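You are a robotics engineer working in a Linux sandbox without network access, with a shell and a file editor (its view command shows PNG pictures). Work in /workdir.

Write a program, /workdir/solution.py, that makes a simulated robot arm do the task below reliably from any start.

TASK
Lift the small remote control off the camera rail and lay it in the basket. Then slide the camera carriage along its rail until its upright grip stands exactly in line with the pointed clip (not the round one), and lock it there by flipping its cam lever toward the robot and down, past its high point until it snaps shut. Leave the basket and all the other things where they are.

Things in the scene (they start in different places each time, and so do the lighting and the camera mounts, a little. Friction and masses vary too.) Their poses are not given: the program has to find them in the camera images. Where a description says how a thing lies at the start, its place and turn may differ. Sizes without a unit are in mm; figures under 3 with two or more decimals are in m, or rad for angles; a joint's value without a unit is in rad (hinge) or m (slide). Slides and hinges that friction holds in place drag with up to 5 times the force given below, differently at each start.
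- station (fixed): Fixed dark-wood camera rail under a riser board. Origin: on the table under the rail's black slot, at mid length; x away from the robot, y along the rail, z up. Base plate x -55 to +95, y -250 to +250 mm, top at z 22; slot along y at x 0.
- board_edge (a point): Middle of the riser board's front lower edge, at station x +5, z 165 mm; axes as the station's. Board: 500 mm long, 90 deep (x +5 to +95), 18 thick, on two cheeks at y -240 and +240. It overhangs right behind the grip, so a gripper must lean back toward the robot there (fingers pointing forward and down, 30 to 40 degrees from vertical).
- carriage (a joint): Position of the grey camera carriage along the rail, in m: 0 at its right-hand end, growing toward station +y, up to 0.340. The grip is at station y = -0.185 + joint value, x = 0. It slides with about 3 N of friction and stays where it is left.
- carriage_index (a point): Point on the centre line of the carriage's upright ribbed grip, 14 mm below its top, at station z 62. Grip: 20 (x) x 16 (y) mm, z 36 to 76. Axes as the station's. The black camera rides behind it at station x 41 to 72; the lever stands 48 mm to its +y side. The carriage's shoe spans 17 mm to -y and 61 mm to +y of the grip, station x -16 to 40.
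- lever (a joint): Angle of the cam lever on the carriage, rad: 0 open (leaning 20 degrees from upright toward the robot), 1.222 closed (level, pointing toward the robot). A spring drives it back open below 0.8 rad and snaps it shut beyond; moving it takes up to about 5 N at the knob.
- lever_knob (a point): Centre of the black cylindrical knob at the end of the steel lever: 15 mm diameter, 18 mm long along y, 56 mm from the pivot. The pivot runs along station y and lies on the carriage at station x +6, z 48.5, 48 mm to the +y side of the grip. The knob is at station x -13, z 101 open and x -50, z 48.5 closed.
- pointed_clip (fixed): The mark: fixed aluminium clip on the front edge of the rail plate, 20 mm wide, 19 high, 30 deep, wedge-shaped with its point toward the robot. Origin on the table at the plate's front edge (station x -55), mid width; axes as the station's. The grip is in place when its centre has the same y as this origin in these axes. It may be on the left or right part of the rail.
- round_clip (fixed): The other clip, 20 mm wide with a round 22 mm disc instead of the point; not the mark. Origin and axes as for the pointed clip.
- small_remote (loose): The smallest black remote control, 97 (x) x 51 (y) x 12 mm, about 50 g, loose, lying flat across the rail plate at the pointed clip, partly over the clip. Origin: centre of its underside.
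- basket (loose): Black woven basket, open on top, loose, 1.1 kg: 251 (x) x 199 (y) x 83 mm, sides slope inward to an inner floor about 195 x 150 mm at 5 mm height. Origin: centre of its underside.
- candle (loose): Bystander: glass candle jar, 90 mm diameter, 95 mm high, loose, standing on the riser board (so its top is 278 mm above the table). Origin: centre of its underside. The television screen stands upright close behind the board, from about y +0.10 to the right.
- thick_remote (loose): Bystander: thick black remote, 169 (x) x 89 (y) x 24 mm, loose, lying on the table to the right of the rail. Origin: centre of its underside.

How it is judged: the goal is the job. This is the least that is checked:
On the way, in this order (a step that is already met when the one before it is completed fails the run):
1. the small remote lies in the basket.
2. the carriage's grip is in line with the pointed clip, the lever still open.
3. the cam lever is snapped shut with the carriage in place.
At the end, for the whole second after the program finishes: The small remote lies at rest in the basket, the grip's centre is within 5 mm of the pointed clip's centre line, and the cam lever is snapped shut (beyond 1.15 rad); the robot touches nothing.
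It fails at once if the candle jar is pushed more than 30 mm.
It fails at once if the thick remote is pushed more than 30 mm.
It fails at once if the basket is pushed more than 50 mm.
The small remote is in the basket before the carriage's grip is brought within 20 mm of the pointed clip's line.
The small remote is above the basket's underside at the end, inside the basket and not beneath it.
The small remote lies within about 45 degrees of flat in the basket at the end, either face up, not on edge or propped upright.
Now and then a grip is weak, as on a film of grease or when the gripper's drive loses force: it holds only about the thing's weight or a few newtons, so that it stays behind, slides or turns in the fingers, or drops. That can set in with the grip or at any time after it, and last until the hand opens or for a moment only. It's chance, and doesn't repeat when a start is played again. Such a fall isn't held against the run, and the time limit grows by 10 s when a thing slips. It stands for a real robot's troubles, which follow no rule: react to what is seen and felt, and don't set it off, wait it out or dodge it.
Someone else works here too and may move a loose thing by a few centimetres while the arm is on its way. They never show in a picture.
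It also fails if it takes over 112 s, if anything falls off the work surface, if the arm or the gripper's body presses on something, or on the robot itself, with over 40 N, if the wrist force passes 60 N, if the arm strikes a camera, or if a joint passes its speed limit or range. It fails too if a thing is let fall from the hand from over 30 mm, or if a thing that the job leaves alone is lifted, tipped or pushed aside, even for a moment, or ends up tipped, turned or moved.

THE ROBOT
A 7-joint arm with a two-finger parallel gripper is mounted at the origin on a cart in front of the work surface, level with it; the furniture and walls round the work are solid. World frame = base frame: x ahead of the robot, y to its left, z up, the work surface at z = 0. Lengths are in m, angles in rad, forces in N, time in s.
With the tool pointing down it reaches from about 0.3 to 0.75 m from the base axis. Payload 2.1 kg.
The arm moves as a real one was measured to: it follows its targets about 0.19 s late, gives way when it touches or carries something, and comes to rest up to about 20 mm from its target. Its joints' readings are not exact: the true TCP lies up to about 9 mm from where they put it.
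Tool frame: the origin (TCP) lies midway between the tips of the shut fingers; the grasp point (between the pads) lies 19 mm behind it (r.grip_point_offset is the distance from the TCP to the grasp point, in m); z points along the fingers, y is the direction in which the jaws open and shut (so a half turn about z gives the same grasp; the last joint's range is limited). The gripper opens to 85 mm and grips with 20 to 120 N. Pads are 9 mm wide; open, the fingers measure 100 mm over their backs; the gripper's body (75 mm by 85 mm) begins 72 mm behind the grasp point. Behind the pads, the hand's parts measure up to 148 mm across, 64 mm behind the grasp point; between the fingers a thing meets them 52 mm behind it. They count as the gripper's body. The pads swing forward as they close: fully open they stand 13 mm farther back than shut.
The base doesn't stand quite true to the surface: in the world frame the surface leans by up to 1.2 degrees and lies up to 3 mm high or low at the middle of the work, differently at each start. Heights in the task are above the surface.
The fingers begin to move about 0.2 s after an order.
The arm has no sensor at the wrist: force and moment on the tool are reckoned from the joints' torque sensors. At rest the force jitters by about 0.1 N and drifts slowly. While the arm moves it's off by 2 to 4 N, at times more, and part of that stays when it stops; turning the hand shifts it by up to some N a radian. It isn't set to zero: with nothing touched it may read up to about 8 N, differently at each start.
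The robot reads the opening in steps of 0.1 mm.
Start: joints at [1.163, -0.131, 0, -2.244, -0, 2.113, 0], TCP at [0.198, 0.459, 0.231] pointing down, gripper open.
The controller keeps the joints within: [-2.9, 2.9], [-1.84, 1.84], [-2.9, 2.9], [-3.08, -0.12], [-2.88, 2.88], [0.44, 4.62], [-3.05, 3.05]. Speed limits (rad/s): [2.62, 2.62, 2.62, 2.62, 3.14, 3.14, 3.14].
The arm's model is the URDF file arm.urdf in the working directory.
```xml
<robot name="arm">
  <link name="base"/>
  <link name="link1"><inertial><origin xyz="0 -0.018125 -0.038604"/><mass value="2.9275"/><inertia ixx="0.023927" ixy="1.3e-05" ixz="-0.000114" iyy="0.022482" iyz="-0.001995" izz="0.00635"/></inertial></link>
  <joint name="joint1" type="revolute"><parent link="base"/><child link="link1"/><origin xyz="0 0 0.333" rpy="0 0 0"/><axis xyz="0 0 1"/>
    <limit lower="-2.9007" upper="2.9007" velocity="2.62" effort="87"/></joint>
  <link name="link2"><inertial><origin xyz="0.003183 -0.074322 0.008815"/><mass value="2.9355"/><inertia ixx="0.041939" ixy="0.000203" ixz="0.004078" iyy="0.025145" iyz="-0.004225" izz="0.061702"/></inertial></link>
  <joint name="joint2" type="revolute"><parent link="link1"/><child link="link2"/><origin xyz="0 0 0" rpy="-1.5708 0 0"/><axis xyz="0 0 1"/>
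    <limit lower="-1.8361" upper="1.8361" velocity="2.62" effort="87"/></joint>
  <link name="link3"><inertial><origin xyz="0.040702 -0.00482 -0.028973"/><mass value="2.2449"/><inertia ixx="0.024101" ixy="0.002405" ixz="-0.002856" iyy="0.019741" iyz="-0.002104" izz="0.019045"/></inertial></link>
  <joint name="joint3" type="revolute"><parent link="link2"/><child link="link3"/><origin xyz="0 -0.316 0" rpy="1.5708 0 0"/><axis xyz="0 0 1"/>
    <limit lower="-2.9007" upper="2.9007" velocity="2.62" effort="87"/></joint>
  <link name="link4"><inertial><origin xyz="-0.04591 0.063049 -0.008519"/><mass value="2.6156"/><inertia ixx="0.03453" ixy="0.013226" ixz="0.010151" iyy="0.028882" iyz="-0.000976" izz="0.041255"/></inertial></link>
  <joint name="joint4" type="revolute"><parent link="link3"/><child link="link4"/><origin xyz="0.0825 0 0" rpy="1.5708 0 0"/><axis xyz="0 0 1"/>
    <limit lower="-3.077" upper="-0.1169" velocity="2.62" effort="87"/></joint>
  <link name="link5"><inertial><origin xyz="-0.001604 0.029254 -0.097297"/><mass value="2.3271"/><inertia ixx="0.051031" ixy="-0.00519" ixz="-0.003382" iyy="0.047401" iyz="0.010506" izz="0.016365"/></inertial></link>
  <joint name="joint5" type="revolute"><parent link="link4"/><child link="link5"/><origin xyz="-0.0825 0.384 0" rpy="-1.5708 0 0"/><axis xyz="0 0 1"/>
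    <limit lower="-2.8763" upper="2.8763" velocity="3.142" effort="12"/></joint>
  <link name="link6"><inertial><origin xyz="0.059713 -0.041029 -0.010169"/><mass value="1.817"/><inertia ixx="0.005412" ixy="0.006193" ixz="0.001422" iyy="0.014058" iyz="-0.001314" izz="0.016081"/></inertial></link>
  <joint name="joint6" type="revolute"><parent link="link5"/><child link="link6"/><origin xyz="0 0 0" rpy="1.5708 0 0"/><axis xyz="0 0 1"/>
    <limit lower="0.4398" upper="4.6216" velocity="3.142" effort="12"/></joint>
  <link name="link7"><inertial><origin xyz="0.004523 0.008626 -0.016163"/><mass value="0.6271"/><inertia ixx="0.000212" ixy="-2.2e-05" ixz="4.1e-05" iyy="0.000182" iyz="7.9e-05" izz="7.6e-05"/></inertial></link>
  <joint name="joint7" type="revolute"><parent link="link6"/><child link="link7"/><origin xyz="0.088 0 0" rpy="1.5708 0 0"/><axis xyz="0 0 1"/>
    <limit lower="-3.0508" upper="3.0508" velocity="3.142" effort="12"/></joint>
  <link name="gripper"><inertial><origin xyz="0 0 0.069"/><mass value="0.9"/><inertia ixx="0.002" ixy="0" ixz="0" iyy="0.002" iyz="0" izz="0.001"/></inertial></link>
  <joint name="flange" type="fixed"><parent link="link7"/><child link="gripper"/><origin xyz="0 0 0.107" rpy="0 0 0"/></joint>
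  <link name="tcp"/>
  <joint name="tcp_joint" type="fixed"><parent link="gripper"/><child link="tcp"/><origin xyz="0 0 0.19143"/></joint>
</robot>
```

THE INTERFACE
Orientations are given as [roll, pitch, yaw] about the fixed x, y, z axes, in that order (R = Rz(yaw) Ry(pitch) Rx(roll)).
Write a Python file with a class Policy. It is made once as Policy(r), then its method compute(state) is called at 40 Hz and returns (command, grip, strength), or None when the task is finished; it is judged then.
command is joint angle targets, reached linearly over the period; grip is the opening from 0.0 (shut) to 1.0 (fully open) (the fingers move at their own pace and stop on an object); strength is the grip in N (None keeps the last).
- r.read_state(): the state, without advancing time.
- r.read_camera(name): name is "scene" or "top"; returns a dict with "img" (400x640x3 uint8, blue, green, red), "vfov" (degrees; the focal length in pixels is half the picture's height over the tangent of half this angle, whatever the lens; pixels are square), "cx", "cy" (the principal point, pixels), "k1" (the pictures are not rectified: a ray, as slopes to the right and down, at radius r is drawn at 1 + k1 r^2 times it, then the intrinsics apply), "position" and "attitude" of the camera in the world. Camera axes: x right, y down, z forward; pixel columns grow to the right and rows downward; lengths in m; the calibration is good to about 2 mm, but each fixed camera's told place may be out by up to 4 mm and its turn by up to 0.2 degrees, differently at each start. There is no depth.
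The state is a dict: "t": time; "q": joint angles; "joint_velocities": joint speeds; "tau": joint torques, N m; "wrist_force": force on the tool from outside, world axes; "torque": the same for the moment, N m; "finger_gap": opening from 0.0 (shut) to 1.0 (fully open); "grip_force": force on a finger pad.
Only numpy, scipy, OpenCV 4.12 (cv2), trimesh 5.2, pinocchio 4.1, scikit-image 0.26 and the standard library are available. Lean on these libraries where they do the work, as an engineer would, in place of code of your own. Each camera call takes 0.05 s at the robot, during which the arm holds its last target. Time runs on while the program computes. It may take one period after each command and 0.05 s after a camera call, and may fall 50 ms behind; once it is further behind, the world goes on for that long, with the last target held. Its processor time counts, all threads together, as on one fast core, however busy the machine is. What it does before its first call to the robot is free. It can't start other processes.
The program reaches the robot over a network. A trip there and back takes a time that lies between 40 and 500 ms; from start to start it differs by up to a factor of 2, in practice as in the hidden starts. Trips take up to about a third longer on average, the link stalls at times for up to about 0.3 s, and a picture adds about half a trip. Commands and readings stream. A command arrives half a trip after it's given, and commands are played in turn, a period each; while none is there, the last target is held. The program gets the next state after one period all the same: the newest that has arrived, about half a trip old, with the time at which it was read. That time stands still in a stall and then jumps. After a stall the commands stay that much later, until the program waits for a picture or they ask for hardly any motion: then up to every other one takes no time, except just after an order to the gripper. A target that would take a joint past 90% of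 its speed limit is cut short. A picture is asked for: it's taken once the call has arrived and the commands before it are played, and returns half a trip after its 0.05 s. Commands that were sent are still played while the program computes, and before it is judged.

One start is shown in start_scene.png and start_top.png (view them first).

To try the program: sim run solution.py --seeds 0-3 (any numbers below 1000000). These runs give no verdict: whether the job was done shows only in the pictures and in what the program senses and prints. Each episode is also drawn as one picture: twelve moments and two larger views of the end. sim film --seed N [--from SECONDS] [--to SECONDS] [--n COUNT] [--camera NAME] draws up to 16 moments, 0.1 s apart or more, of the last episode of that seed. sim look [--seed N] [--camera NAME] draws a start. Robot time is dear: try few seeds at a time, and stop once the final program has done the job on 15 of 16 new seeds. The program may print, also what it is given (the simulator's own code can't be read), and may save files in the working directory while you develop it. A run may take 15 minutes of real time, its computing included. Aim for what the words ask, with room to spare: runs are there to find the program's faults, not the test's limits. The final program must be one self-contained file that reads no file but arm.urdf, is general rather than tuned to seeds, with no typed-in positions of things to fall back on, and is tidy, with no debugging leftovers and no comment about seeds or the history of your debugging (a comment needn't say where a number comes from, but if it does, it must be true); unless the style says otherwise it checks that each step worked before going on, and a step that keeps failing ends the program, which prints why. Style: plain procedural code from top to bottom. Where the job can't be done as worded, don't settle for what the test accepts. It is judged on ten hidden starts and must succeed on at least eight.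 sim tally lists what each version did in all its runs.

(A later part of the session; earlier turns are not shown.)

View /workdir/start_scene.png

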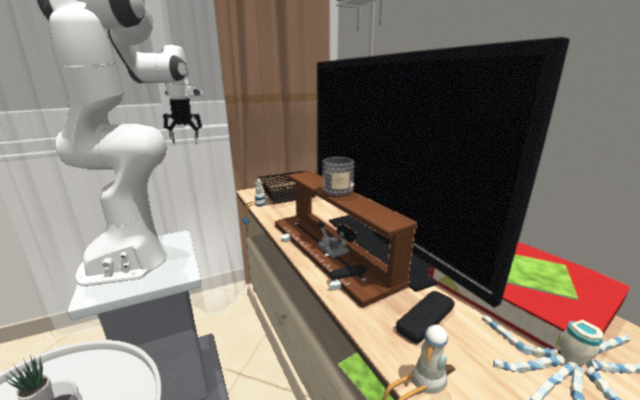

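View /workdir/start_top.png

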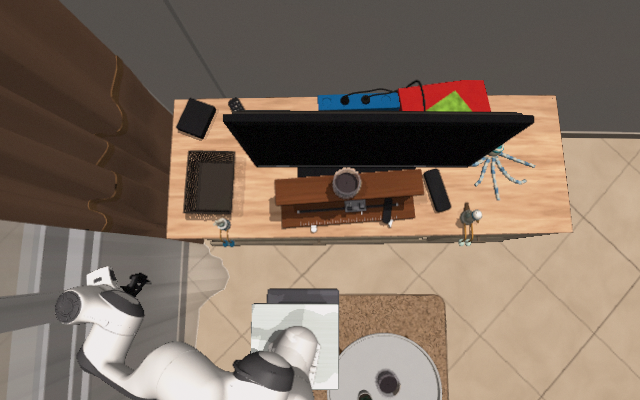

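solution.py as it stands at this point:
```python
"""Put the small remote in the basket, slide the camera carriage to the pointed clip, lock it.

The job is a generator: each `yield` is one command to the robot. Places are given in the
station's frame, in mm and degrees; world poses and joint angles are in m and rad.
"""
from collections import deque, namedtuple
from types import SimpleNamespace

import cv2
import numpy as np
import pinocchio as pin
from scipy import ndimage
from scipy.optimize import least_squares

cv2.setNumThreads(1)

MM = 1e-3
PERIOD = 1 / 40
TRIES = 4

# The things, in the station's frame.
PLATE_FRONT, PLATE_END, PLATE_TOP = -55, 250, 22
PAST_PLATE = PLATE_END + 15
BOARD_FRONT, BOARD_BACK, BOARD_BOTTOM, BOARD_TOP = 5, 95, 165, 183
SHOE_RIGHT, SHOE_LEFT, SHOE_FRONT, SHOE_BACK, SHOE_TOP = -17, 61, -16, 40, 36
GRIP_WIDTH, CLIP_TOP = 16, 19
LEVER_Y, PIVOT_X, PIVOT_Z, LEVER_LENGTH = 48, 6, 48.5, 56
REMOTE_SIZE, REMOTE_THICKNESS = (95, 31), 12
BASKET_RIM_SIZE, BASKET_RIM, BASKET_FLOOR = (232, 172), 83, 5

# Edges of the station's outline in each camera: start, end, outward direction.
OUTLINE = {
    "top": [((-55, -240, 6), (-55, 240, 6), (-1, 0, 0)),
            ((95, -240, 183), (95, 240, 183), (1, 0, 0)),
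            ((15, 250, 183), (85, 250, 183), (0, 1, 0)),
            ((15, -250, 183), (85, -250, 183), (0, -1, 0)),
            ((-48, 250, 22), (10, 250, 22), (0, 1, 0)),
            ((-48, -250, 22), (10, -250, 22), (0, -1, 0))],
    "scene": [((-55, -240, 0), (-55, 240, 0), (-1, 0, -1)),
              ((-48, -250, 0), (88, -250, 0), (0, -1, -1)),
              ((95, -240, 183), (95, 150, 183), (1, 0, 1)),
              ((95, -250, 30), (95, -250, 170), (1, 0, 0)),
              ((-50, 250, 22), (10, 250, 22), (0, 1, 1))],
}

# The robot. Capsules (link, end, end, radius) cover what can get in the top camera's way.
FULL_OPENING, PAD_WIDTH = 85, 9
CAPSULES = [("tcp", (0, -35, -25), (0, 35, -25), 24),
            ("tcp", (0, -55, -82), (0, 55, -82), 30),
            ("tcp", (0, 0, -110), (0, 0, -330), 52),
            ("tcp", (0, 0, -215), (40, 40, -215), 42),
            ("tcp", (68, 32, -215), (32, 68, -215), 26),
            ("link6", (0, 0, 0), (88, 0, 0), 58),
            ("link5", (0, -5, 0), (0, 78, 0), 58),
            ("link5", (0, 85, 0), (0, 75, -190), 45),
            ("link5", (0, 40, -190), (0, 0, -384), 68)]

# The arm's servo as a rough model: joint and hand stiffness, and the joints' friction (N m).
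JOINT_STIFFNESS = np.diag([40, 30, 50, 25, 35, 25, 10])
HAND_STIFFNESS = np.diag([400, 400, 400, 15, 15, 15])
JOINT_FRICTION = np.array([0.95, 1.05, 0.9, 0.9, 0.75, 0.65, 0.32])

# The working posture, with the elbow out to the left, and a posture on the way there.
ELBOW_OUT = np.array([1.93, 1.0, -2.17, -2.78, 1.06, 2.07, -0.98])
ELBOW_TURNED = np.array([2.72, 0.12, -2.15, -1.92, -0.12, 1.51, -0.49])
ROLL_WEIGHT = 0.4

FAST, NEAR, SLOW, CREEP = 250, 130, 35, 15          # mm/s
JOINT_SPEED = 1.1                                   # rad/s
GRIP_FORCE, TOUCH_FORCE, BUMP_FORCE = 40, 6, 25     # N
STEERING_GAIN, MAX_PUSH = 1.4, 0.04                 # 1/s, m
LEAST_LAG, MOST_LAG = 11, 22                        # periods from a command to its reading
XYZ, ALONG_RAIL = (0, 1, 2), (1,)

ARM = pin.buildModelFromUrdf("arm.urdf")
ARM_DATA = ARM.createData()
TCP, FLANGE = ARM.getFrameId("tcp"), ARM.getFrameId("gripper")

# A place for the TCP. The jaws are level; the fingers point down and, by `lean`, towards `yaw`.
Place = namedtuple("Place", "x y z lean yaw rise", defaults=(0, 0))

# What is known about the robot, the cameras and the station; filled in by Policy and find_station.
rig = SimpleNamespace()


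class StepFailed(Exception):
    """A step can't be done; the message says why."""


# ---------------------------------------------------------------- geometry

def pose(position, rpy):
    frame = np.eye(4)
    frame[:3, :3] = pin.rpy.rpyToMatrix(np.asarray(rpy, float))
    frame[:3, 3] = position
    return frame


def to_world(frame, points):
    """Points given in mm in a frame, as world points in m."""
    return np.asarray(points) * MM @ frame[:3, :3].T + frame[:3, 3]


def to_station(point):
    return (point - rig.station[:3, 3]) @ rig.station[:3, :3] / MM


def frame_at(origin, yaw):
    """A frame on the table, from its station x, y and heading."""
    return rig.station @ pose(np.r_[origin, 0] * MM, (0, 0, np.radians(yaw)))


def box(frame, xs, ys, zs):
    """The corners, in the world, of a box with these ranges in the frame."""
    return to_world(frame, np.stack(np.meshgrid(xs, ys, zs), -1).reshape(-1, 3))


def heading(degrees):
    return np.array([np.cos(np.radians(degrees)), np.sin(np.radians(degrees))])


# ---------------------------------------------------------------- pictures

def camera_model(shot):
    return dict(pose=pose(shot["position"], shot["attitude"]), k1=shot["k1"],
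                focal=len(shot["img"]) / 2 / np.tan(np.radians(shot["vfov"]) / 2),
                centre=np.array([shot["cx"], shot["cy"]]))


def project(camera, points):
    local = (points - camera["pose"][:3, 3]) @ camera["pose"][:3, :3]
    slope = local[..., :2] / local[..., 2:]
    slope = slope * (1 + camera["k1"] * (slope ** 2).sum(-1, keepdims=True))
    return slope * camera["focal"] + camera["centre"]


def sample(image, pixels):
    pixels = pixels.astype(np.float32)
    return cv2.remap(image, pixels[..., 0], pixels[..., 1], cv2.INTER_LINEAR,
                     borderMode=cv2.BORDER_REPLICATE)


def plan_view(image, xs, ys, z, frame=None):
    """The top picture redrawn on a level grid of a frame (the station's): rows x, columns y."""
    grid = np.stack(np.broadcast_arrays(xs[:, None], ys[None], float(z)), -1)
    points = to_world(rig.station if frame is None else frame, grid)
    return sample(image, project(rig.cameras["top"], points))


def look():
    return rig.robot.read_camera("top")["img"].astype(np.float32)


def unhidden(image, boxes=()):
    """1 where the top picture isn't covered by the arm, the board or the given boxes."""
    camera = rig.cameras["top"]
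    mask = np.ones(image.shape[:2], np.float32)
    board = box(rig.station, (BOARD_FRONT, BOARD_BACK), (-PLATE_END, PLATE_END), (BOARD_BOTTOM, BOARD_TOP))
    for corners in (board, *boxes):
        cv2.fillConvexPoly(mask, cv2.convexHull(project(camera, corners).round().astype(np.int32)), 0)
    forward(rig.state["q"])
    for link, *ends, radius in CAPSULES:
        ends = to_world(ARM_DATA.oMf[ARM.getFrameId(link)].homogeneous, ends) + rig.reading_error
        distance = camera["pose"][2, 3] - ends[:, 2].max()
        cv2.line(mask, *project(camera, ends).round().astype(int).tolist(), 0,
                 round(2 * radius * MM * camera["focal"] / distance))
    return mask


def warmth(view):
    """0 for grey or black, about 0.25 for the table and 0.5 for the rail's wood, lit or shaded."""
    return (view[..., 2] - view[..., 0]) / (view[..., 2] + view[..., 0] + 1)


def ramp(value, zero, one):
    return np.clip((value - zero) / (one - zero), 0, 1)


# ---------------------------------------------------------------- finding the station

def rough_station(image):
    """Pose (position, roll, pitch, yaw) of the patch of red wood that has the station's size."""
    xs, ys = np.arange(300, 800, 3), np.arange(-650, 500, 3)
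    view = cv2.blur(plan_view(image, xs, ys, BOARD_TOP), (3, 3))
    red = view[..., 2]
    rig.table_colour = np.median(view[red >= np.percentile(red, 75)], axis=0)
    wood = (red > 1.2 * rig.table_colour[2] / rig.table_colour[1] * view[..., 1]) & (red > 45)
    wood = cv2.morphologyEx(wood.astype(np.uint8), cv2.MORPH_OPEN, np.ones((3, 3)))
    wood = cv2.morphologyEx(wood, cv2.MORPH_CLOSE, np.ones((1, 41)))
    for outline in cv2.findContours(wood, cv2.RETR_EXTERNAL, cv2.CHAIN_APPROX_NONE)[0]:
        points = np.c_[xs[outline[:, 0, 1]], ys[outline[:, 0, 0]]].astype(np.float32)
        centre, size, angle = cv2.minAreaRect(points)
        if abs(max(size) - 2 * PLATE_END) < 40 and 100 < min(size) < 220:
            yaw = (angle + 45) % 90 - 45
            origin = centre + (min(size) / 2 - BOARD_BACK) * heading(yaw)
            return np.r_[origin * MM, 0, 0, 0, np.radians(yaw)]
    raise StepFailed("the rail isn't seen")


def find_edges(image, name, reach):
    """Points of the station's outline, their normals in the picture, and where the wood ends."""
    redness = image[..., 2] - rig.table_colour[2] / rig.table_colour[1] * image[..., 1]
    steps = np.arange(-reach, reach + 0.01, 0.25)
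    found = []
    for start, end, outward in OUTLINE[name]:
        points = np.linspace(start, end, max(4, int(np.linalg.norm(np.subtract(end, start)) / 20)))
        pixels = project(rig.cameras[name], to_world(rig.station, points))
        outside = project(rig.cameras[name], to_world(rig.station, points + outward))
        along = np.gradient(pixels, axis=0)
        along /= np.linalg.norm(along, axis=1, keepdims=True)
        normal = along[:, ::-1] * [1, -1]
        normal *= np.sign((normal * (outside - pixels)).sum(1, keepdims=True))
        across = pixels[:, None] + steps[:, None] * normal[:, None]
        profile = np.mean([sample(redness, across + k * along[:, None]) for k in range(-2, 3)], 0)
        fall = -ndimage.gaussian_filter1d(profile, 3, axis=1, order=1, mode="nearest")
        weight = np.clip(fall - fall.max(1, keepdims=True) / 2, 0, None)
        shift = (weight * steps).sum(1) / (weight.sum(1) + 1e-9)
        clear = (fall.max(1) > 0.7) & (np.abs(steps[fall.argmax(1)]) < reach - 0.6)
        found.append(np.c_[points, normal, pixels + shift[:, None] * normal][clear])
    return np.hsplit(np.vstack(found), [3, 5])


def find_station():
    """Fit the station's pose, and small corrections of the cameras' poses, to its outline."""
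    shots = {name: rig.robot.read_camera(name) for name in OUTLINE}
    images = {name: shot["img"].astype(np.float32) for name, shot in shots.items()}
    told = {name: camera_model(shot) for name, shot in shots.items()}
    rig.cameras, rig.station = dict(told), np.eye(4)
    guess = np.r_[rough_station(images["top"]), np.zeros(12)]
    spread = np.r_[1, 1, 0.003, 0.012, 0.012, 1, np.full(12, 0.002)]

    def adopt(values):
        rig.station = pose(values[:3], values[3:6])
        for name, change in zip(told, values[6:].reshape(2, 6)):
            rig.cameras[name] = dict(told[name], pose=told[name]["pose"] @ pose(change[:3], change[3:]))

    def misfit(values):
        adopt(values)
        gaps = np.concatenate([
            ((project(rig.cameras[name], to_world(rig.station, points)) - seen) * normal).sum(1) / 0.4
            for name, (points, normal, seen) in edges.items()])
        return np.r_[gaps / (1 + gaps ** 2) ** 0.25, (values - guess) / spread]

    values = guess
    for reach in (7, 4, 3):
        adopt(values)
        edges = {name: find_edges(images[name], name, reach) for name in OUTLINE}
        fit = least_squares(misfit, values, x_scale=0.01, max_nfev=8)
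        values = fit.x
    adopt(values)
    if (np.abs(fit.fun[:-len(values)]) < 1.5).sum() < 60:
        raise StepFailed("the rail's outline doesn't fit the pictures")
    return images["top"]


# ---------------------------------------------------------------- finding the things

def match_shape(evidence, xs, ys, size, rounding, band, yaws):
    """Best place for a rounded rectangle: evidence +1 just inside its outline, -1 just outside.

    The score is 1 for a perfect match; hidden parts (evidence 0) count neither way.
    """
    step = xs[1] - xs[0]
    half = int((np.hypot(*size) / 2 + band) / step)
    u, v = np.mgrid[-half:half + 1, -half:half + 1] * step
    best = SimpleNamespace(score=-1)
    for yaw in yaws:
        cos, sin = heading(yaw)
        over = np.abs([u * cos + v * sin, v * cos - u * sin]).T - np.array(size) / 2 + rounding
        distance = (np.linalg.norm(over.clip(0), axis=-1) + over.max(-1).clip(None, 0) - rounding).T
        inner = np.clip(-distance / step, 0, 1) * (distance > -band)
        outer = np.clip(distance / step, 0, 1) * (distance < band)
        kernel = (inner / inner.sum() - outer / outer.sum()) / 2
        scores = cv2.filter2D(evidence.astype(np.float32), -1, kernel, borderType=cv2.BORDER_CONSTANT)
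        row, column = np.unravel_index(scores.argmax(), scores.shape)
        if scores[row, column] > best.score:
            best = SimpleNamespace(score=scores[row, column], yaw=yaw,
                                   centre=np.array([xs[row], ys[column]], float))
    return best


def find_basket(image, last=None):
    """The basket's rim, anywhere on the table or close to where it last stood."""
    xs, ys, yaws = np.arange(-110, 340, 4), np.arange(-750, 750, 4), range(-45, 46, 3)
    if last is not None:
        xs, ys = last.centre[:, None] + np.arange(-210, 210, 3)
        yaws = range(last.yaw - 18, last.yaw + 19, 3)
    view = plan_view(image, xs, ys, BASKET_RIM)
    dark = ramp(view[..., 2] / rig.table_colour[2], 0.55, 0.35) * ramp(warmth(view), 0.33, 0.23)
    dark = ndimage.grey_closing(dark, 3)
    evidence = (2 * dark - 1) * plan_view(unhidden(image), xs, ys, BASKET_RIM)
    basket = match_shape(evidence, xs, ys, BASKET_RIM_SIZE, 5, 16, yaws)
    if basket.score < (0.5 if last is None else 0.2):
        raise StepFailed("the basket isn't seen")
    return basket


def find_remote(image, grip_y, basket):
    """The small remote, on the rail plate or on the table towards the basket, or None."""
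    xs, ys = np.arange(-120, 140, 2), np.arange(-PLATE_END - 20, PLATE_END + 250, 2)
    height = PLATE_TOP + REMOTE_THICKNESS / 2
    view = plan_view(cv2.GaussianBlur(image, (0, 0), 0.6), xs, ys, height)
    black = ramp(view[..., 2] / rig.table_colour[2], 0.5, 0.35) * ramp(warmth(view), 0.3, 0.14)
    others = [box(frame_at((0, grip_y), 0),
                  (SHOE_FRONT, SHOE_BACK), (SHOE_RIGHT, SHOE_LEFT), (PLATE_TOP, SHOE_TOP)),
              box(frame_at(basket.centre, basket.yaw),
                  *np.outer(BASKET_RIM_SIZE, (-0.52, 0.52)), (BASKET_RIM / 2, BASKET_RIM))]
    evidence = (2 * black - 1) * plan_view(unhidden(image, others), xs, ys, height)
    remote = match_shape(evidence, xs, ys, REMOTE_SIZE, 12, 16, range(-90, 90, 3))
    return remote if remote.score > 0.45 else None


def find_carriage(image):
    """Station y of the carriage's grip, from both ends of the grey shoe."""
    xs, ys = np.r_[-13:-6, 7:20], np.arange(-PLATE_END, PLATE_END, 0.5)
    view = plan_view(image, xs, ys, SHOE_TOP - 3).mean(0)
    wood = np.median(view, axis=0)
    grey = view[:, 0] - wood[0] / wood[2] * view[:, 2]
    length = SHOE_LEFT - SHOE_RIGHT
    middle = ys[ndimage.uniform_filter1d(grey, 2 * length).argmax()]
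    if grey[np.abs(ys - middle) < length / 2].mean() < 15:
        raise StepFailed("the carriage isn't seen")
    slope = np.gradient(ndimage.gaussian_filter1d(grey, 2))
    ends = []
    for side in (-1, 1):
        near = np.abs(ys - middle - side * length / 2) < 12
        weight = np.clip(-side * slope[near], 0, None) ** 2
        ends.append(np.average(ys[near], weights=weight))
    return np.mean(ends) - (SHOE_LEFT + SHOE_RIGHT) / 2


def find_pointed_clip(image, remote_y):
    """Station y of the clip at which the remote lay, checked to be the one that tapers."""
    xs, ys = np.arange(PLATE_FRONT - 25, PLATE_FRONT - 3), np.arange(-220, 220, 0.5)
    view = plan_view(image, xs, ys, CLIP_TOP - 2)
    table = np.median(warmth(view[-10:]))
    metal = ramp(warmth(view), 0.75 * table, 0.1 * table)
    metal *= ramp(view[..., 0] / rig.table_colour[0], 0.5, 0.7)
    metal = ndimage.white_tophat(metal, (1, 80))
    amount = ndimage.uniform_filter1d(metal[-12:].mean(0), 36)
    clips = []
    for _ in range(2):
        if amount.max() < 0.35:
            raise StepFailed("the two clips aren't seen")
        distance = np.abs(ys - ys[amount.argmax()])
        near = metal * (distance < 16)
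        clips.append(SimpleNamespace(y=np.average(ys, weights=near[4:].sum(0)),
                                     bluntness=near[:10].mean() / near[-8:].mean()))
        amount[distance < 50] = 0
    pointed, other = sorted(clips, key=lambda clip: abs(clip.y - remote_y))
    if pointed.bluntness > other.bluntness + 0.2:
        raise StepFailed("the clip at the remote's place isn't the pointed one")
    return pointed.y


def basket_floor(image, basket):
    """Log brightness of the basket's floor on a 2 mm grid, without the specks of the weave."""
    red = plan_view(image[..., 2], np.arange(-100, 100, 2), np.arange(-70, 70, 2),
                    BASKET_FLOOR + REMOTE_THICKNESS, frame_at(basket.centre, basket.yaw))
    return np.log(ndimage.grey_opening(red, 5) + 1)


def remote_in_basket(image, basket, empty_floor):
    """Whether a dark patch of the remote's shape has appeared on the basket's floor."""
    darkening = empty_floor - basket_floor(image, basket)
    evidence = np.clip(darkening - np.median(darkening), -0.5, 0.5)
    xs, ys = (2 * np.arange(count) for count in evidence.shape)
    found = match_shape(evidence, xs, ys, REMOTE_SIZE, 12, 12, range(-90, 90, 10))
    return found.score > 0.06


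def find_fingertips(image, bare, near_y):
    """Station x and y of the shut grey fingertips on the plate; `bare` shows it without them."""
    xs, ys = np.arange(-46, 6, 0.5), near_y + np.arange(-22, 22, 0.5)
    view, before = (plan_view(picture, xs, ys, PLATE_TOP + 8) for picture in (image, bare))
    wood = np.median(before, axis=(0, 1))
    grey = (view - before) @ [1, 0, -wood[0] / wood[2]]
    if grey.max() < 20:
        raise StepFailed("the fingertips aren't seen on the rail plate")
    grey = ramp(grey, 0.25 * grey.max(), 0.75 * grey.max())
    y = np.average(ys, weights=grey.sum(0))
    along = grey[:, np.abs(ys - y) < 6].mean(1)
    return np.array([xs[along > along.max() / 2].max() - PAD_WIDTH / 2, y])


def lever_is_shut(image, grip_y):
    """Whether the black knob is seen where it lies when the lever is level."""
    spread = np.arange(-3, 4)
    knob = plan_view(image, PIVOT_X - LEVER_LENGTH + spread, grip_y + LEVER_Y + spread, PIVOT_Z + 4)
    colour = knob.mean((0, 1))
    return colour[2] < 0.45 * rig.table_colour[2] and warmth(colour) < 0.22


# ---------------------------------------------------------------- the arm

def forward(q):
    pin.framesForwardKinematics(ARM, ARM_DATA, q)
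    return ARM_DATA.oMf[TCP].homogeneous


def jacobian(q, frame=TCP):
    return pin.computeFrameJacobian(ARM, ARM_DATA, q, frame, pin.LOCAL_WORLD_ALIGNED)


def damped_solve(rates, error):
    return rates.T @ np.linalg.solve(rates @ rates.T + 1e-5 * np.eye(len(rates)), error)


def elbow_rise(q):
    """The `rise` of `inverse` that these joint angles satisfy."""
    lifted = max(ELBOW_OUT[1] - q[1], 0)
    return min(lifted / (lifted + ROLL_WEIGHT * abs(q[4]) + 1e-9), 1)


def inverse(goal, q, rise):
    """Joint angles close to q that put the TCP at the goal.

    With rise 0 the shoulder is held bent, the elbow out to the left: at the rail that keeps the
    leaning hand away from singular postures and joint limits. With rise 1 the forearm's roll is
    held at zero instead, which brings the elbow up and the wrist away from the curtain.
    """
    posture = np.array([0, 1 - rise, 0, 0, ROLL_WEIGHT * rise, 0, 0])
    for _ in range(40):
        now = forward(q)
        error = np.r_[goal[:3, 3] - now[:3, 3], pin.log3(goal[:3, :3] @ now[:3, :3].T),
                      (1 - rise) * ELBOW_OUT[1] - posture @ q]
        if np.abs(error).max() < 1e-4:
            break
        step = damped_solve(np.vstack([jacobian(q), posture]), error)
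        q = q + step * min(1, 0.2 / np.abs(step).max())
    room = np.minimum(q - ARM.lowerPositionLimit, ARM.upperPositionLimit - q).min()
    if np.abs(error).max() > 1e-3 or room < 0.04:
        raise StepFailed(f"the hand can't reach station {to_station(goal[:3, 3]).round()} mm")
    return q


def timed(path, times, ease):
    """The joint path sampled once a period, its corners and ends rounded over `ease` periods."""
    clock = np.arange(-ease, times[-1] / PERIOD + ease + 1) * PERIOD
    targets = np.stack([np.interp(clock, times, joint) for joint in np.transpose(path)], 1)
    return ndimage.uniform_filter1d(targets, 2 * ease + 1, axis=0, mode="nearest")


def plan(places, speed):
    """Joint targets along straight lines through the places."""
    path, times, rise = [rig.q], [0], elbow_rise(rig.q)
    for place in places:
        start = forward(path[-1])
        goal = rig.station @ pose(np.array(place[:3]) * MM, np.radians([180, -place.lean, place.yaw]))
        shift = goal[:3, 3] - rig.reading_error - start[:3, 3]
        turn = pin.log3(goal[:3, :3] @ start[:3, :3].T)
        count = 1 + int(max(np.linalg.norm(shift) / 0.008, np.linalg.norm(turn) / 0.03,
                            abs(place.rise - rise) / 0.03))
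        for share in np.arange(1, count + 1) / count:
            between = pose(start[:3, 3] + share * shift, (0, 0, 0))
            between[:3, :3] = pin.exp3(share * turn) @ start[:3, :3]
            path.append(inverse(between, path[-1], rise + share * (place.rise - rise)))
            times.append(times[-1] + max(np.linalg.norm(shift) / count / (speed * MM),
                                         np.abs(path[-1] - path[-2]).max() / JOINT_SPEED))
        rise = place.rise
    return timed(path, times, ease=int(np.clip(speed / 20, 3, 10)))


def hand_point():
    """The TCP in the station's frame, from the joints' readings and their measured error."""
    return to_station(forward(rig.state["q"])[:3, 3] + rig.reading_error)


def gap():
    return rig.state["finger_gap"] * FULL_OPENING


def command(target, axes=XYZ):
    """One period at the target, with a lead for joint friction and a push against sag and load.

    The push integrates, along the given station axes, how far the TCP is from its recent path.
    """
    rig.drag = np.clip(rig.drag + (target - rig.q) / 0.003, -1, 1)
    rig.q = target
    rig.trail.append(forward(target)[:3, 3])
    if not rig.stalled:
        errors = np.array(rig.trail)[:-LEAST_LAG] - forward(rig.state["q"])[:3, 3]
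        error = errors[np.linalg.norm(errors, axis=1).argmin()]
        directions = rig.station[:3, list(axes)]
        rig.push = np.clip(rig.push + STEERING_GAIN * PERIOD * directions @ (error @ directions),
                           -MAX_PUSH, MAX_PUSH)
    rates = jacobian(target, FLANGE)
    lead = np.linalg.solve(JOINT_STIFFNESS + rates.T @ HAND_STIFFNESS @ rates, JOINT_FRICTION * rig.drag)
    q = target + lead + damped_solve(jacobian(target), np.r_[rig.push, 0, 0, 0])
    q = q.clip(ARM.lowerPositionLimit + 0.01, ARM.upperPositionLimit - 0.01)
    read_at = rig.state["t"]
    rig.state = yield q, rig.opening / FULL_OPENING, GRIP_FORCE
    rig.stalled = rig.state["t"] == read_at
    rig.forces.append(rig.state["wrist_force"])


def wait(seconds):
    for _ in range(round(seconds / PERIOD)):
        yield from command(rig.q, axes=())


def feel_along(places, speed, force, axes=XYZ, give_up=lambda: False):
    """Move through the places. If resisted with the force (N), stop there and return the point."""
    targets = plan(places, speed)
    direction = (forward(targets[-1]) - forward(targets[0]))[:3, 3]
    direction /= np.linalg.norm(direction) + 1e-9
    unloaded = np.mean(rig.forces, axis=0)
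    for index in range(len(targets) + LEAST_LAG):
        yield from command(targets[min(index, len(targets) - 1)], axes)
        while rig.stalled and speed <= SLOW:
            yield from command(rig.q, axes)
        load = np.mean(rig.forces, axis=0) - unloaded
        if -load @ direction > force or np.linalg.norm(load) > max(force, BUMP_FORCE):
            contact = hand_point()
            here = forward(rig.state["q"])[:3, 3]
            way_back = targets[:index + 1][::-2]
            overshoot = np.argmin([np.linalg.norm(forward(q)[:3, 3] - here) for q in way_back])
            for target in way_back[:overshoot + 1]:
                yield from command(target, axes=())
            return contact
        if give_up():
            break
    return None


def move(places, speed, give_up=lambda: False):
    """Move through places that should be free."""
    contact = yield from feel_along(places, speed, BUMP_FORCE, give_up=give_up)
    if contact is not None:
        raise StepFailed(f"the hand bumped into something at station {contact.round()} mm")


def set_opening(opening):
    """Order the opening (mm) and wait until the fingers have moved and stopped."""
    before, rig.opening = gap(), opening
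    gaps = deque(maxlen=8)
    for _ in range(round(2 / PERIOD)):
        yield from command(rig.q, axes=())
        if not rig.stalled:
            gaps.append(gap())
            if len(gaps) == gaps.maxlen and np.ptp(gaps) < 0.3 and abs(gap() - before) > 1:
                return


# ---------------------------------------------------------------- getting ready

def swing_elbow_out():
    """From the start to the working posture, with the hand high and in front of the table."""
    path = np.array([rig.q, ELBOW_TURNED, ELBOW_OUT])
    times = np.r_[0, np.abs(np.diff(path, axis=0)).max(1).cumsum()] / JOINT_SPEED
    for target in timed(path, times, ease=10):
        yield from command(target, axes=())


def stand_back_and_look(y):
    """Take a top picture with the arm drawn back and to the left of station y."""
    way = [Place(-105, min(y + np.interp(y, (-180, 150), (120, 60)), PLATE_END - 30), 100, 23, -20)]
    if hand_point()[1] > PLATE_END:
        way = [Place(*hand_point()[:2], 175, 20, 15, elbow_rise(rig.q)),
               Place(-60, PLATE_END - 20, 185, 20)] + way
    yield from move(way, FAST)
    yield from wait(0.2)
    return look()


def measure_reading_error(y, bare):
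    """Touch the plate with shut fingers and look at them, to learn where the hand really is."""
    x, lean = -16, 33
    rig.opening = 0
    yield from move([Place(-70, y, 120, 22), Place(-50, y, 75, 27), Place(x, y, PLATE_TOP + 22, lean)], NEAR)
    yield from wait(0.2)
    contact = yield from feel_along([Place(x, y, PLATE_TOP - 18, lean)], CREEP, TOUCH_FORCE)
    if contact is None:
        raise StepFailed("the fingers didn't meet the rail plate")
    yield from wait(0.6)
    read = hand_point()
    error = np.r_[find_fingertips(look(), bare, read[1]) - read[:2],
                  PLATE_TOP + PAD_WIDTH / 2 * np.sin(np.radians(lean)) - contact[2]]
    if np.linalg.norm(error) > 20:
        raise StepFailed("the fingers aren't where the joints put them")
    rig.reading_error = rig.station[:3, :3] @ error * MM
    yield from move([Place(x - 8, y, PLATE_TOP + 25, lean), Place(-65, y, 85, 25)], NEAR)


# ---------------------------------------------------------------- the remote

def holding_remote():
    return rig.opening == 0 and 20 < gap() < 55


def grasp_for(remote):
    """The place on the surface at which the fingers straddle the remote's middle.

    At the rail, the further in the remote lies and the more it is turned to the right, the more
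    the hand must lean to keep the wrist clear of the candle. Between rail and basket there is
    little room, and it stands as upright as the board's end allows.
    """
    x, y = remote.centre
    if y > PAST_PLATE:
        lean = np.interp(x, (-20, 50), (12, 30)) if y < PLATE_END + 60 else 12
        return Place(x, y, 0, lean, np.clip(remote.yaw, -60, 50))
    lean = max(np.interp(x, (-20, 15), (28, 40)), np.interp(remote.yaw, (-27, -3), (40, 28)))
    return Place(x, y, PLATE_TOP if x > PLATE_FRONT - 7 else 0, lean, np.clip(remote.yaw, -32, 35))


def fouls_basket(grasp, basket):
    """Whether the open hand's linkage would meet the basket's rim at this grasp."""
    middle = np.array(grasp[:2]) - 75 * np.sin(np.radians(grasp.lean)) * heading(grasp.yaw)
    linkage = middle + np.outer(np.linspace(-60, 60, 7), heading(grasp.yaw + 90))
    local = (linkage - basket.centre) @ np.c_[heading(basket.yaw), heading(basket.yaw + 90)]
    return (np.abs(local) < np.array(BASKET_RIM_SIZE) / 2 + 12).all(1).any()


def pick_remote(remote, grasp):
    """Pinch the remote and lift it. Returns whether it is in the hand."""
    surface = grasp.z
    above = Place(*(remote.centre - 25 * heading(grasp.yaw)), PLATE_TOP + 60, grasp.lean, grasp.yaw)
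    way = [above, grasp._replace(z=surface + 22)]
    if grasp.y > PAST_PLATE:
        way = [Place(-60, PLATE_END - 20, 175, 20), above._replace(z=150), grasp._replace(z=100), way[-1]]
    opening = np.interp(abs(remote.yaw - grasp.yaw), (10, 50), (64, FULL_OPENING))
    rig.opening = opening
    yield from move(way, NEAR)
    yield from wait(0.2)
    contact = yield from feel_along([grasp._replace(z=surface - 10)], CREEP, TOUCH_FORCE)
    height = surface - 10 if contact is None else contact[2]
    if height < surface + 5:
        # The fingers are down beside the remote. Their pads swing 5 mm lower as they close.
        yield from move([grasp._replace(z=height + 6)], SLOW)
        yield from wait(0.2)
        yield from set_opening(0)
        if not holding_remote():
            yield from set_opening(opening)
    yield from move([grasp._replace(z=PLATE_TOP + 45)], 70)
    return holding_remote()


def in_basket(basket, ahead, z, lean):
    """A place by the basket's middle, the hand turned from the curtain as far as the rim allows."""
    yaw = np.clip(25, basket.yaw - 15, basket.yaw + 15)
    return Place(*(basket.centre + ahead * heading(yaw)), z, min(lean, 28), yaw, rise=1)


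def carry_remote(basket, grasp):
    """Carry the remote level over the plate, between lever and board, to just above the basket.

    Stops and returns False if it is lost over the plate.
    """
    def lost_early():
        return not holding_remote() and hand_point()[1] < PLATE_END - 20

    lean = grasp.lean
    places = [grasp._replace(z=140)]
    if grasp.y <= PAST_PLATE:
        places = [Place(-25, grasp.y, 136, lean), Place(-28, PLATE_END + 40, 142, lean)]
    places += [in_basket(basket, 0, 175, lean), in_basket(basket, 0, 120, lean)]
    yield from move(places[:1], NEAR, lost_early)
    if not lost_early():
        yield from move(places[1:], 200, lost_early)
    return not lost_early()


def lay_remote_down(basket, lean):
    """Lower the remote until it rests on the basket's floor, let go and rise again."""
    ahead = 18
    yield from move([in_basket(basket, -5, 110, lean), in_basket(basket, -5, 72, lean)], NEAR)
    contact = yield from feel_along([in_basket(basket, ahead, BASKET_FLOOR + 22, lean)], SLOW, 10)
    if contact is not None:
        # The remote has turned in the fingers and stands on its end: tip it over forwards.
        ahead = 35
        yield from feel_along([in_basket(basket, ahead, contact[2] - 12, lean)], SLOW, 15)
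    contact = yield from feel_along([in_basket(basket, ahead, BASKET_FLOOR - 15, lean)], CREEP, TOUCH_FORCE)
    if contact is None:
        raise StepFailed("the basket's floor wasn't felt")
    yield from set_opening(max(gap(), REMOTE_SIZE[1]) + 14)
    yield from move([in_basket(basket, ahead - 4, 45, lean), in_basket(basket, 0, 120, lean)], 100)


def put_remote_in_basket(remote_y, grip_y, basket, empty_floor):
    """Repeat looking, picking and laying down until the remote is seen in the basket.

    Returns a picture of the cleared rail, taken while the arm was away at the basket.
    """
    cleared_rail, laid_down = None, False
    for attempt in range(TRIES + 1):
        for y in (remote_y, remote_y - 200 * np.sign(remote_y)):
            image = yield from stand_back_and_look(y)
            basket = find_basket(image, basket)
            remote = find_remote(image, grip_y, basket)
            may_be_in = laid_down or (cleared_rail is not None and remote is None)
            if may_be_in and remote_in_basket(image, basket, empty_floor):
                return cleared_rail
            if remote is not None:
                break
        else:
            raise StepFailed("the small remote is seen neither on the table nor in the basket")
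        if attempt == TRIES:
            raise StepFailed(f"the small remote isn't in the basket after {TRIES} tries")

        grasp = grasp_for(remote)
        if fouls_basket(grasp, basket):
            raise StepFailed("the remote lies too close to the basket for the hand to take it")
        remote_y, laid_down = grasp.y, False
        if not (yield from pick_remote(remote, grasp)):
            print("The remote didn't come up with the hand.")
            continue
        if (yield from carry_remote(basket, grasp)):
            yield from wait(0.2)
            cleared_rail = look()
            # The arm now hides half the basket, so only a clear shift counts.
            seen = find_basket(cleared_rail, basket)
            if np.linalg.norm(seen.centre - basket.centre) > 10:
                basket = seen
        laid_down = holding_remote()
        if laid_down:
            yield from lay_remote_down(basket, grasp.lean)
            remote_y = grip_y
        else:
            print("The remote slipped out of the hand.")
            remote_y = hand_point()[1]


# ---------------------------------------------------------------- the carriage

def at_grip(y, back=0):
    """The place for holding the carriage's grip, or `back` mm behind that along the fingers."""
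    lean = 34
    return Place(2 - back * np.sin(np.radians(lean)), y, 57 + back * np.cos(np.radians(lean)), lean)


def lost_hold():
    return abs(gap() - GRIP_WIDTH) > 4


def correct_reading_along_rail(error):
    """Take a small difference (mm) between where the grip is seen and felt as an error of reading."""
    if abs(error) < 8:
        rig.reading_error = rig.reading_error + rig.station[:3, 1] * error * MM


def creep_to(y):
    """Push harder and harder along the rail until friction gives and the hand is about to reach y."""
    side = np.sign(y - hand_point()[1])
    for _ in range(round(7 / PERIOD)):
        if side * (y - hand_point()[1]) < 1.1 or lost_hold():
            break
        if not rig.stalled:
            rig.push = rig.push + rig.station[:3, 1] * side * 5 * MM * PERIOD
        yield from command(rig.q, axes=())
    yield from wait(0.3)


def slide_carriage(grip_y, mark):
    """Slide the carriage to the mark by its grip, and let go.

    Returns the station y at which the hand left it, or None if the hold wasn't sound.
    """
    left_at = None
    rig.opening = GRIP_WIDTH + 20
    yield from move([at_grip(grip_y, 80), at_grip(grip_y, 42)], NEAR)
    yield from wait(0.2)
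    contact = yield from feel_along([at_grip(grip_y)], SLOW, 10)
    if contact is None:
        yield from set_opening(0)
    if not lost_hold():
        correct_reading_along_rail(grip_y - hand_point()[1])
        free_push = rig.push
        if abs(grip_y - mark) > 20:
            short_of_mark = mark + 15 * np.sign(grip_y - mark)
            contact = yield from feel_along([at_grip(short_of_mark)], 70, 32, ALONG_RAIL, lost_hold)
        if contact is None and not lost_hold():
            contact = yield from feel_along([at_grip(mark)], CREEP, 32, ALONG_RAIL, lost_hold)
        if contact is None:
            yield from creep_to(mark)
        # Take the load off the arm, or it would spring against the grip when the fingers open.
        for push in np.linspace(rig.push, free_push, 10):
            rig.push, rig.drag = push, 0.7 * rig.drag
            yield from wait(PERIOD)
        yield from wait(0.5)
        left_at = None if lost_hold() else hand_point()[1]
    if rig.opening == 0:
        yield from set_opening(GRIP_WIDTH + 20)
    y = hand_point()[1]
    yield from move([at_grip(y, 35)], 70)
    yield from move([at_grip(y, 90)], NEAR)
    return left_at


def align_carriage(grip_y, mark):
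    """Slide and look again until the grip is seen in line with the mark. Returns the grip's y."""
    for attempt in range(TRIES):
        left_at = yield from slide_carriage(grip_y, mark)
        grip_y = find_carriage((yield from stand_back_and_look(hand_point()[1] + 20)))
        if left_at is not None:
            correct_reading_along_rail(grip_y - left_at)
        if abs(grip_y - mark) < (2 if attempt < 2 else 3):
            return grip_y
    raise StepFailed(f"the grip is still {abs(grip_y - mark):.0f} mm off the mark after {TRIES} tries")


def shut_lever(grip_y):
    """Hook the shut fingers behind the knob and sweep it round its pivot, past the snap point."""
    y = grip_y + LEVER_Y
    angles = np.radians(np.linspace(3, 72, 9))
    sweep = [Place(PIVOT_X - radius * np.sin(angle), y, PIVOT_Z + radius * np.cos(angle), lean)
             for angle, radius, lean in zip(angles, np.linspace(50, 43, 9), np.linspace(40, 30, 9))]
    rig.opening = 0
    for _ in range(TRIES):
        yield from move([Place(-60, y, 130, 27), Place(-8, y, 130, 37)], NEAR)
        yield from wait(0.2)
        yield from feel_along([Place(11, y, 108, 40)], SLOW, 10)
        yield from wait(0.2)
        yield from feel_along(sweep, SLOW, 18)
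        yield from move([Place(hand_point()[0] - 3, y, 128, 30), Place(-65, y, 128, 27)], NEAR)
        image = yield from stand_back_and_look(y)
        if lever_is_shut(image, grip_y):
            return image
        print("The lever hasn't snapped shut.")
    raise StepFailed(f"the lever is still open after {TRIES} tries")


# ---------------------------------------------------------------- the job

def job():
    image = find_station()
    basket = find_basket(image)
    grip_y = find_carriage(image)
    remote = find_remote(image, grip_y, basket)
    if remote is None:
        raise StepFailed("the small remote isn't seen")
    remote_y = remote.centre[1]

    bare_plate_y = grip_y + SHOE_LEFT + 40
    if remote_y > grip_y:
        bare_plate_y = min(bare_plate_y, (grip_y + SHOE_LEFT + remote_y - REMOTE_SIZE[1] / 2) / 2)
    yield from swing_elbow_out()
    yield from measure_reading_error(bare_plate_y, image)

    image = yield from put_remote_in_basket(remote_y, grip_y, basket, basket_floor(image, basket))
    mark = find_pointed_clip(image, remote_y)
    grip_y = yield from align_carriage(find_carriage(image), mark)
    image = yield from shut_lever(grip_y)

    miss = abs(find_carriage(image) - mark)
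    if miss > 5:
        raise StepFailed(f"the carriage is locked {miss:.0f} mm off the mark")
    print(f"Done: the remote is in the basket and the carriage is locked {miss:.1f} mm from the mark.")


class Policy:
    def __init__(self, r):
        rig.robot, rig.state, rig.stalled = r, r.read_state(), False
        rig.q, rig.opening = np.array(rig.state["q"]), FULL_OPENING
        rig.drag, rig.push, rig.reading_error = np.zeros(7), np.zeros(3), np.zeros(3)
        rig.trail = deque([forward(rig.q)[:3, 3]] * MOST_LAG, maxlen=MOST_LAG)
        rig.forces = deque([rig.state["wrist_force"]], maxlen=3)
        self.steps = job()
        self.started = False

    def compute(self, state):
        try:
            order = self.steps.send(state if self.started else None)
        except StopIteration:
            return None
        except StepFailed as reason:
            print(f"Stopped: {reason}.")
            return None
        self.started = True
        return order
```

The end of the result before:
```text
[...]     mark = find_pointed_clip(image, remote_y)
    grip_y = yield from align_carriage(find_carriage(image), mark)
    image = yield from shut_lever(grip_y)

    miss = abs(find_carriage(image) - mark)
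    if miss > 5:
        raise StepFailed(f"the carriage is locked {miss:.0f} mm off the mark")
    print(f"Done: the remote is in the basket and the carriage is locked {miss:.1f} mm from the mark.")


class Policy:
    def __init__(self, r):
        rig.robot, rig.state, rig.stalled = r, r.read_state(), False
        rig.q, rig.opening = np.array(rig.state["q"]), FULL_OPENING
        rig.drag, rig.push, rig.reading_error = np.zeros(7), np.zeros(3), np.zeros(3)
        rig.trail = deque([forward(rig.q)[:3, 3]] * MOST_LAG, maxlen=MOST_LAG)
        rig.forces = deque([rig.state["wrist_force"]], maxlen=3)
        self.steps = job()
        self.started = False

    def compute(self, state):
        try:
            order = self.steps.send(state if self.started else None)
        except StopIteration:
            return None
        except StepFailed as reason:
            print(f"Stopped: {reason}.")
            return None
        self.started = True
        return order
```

```bash
cd /workdir; python3 - <<'E'
s=open('solution.py').read()
def rep(a,b,n=1):
    global s
    assert s.count(a)==1,a
    s=s.replace(a,b)
rep('''        places = [Place(-25, grasp.y, 136, lean), Place(-28, PLATE_END + 40, 142, lean)]
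''','''        # Well over the plate, so that a dropped remote stays on it, then out round the board's cheek.
        places = [Place(x, max(y, grasp.y), 138, lean) for x, y in
                  ((-25, grasp.y), (-25, PLATE_END - 110), (-44, PLATE_END - 35), (-44, PLATE_END + 40))]
''')
rep("REMOTE_SIZE, REMOTE_THICKNESS = (95, 31), 12\n","\n# The remote's and the basket's length and width are as they measure in the top pictures.\nREMOTE_SIZE, REMOTE_THICKNESS = (95, 31), 12\n")
rep('''    board = box(rig.station, (BOARD_FRONT, BOARD_BACK), (-PLATE_END, PLATE_END), (BOARD_BOTTOM, BOARD_TOP))''','''    board = box(rig.station, (BOARD_FRONT, BOARD_BACK), (-PLATE_END, PLATE_END),
                (BOARD_BOTTOM, BOARD_TOP))''')
rep('''    yield from move([Place(-70, y, 120, 22), Place(-50, y, 75, 27), Place(x, y, PLATE_TOP + 22, lean)], NEAR)''','''    way = [Place(-70, y, 120, 22), Place(-50, y, 75, 27), Place(x, y, PLATE_TOP + 22, lean)]
    yield from move(way, NEAR)''')
rep('''above._replace(z=150), grasp._replace(z=100), way[-1]]''','''above._replace(z=150),
               grasp._replace(z=100), way[-1]]''')
rep('''    contact = yield from feel_along([in_basket(basket, ahead, BASKET_FLOOR - 15, lean)], CREEP, TOUCH_FORCE)
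    if contact is None:''','''    below_floor = in_basket(basket, ahead, BASKET_FLOOR - 15, lean)
    if (yield from feel_along([below_floor], CREEP, TOUCH_FORCE)) is None:''')
rep("# A place for the TCP. The jaws are level; the fingers point down and, by `lean`, towards `yaw`.\n","# A place for the TCP. The jaws are level; the fingers point down and, by `lean`, towards `yaw`.\n# `rise` is the elbow's posture, see `inverse`.\n")
rep('''        if left_at is not None:
            correct_reading_along_rail(grip_y - left_at)
''','''        if left_at is None:
            print("The hand didn't keep hold of the carriage's grip.")
        else:
            correct_reading_along_rail(grip_y - left_at)
''')
rep('''            return grip_y
    raise''','''            return grip_y
        print(f"The grip is {abs(grip_y - mark):.1f} mm off the mark.")
    raise''')
rep('''            if np.linalg.norm(seen.centre - basket.centre) > 10:
''','''            if np.linalg.norm(seen.centre - basket.centre) > 10:
                print("The basket has been moved.")
''')
open('solution.py','w').write(s)
E
grep -n "print\|dbg" solution.py; sed -n 312,420p solution.py; OMP_NUM_THREADS=1 python3 dev/mc8.py; time sim run solution.py --seeds 100-103
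```

```text
713:            print("The remote didn't come up with the hand.")
721:                print("The basket has been moved.")
728:            print("The remote slipped out of the hand.")
804:            print("The hand didn't keep hold of the carriage's grip.")
809:        print(f"The grip is {abs(grip_y - mark):.1f} mm off the mark.")
830:        print("The lever hasn't snapped shut.")
859:    print(f"Done: the remote is in the basket and the carriage is locked {miss:.1f} mm from the mark.")
878:            print(f"Stopped: {reason}.")
    evidence = (2 * black - 1) * plan_view(unhidden(image, others), xs, ys, height)
    remote = match_shape(evidence, xs, ys, REMOTE_SIZE, 12, 16, range(-90, 90, 3))
    return remote if remote.score > 0.45 else None


def find_carriage(image):
    """Station y of the carriage's grip, from both ends of the grey shoe."""
    xs, ys = np.r_[-13:-6, 7:20], np.arange(-PLATE_END, PLATE_END, 0.5)
    view = plan_view(image, xs, ys, SHOE_TOP - 3).mean(0)
    wood = np.median(view, axis=0)
    grey = view[:, 0] - wood[0] / wood[2] * view[:, 2]
    length = SHOE_LEFT - SHOE_RIGHT
    middle = ys[ndimage.uniform_filter1d(grey, 2 * length).argmax()]
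    if grey[np.abs(ys - middle) < length / 2].mean() < 15:
        raise StepFailed("the carriage isn't seen")
    slope = np.gradient(ndimage.gaussian_filter1d(grey, 2))
    ends = []
    for side in (-1, 1):
        near = np.abs(ys - middle - side * length / 2) < 12
        weight = np.clip(-side * slope[near], 0, None) ** 2
        ends.append(np.average(ys[near], weights=weight))
    return np.mean(ends) - (SHOE_LEFT + SHOE_RIGHT) / 2


def find_pointed_clip(image, remote_y):
    """Station y of the clip at which the remote lay, checked to be the one that tapers."""
    xs, ys = np.arange(PLATE_FRONT - 25, PLATE_FRONT - 3), np.arange(-220, 220, 0.5)
    view = plan_view(image, xs, ys, CLIP_TOP - 2)
    table = np.median(warmth(view[-10:]))
    metal = ramp(warmth(view), 0.75 * table, 0.1 * table)
    metal *= ramp(view[..., 0] / rig.table_colour[0], 0.5, 0.7)
    metal = ndimage.white_tophat(metal, (1, 80))
    amount = ndimage.uniform_filter1d(metal[-12:].mean(0), 36)
    clips = []
    for _ in range(2):
        if amount.max() < 0.35:
            raise StepFailed("the two clips aren't seen")
        distance = np.abs(ys - ys[amount.argmax()])
        near = metal * (distance < 16)
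        clips.append(SimpleNamespace(y=np.average(ys, weights=near[4:].sum(0)),
                                     bluntness=near[:10].mean() / near[-8:].mean()))
        amount[distance < 50] = 0
    pointed, other = sorted(clips, key=lambda clip: abs(clip.y - remote_y))
    if pointed.bluntness > other.bluntness + 0.2:
        raise StepFailed("the clip at the remote's place isn't the pointed one")
    return pointed.y


def basket_floor(image, basket):
    """Log brightness of the basket's floor on a 2 mm grid, without the specks of the weave."""
    red = plan_view(image[..., 2], np.arange(-100, 100, 2), np.arange(-70, 70, 2),
                    BASKET_FLOOR + REMOTE_THICKNESS, frame_at(basket.centre, basket.yaw))
    return np.log(ndimage.grey_opening(red, 5) + 1)


def remote_in_basket(image, basket, empty_floor):
    """Whether a dark patch of the remote's shape has appeared on the basket's floor."""
    darkening = empty_floor - basket_floor(image, basket)
    evidence = np.clip(darkening - np.median(darkening), -0.5, 0.5)
    xs, ys = (2 * np.arange(count) for count in evidence.shape)
    found = match_shape(evidence, xs, ys, REMOTE_SIZE, 12, 12, range(-90, 90, 10))
    return found.score > 0.06


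def find_fingertips(image, bare, near_y):
    """Station x and y of the shut grey fingertips on the plate; `bare` shows it without them."""
    xs, ys = np.arange(-46, 6, 0.5), near_y + np.arange(-22, 22, 0.5)
    view, before = (plan_view(picture, xs, ys, PLATE_TOP + 8) for picture in (image, bare))
    wood = np.median(before, axis=(0, 1))
    grey = (view - before) @ [1, 0, -wood[0] / wood[2]]
    if grey.max() < 20:
        raise StepFailed("the fingertips aren't seen on the rail plate")
    grey = ramp(grey, 0.25 * grey.max(), 0.75 * grey.max())
    y = np.average(ys, weights=grey.sum(0))
    along = grey[:, np.abs(ys - y) < 6].mean(1)
    return np.array([xs[along > along.max() / 2].max() - PAD_WIDTH / 2, y])


def lever_is_shut(image, grip_y):
    """Whether the black knob is seen where it lies when the lever is level."""
    spread = np.arange(-3, 4)
    knob = plan_view(image, PIVOT_X - LEVER_LENGTH + spread, grip_y + LEVER_Y + spread, PIVOT_Z + 4)
    colour = knob.mean((0, 1))
    return colour[2] < 0.45 * rig.table_colour[2] and warmth(colour) < 0.22


# ---------------------------------------------------------------- the arm

def forward(q):
    pin.framesForwardKinematics(ARM, ARM_DATA, q)
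    return ARM_DATA.oMf[TCP].homogeneous


def jacobian(q, frame=TCP):
    return pin.computeFrameJacobian(ARM, ARM_DATA, q, frame, pin.LOCAL_WORLD_ALIGNED)


def damped_solve(rates, error):
    return rates.T @ np.linalg.solve(rates @ rates.T + 1e-5 * np.eye(len(rates)), error)


def elbow_rise(q):
    """The `rise` of `inverse` that these joint angles satisfy."""
    lifted = max(ELBOW_OUT[1] - q[1], 0)
    return min(lifted / (lifted + ROLL_WEIGHT * abs(q[4]) + 1e-9), 1)


def inverse(goal, q, rise):
    """Joint angles close to q that put the TCP at the goal.
n 100 self,curtain,candle,limit,time min [36.4  31.24  7.68  0.07 36.  ] p10 [52.27 48.06 34.    0.12 36.88] tmax 39.199999999999996
plate 100 self,curtain,candle,limit,time min [36.04 31.21  8.95  0.06 35.82] p10 [49.98 48.06 31.14  0.11 36.62] tmax 39.824999999999996
table 100 self,curtain,candle,limit,time min [ 38.97   7.32 -27.     0.08  36.4 ] p10 [51.57 30.18 11.    0.12 36.85] tmax 38.87499999999999
seed 100: ran (91.24 s, 0.4 s of it while the program computed)
  peaks (forces smoothed over 0.04 s; joint_speed as a share of its limit): {'wrist_N': 20.97, 'joint_speed': 0.43}
  printed:
    The lever hasn't snapped shut.
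    The lever hasn't snapped shut.
    The lever hasn't snapped shut.
    The lever hasn't snapped shut.
    Stopped: the lever is still open after 4 tries.
seed 101: ran (64.27 s, 0.53 s of it while the program computed)
  peaks (forces smoothed over 0.04 s; joint_speed as a share of its limit): {'wrist_N': 18.28, 'joint_speed': 0.45}
  printed:
    Done: the remote is in the basket and the carriage is locked 1.5 mm from the mark.
seed 102: ran (64.22 s, 0.42 s of it while the program computed)
  peaks (forces smoothed over 0.04 s; joint_speed as a share of its limit): {'wrist_N': 17.45, 'joint_speed': 0.44}
  printed:
    Done: the remote is in the basket and the carriage is locked 1.0 mm from the mark.
seed 103: ran (73.93 s, 0.42 s of it while the program computed)
  peaks (forces smoothed over 0.04 s; joint_speed as a share of its limit): {'wrist_N': 19.21, 'joint_speed': 0.43}
  printed:
    The grip is 36.3 mm off the mark.
    Done: the remote is in the basket and the carriage is locked 0.3 mm from the mark.
seed 100 drawn, picture: /workdir/pics/film_37_100.png
seed 101 drawn, picture: /workdir/pics/film_37_101.png
seed 102 drawn, picture: /workdir/pics/film_37_102.png
seed 103 drawn, picture: /workdir/pics/film_37_103.png
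4 run

real	8m49.642s
user	0m0.090s
sys	0m0.027s
```

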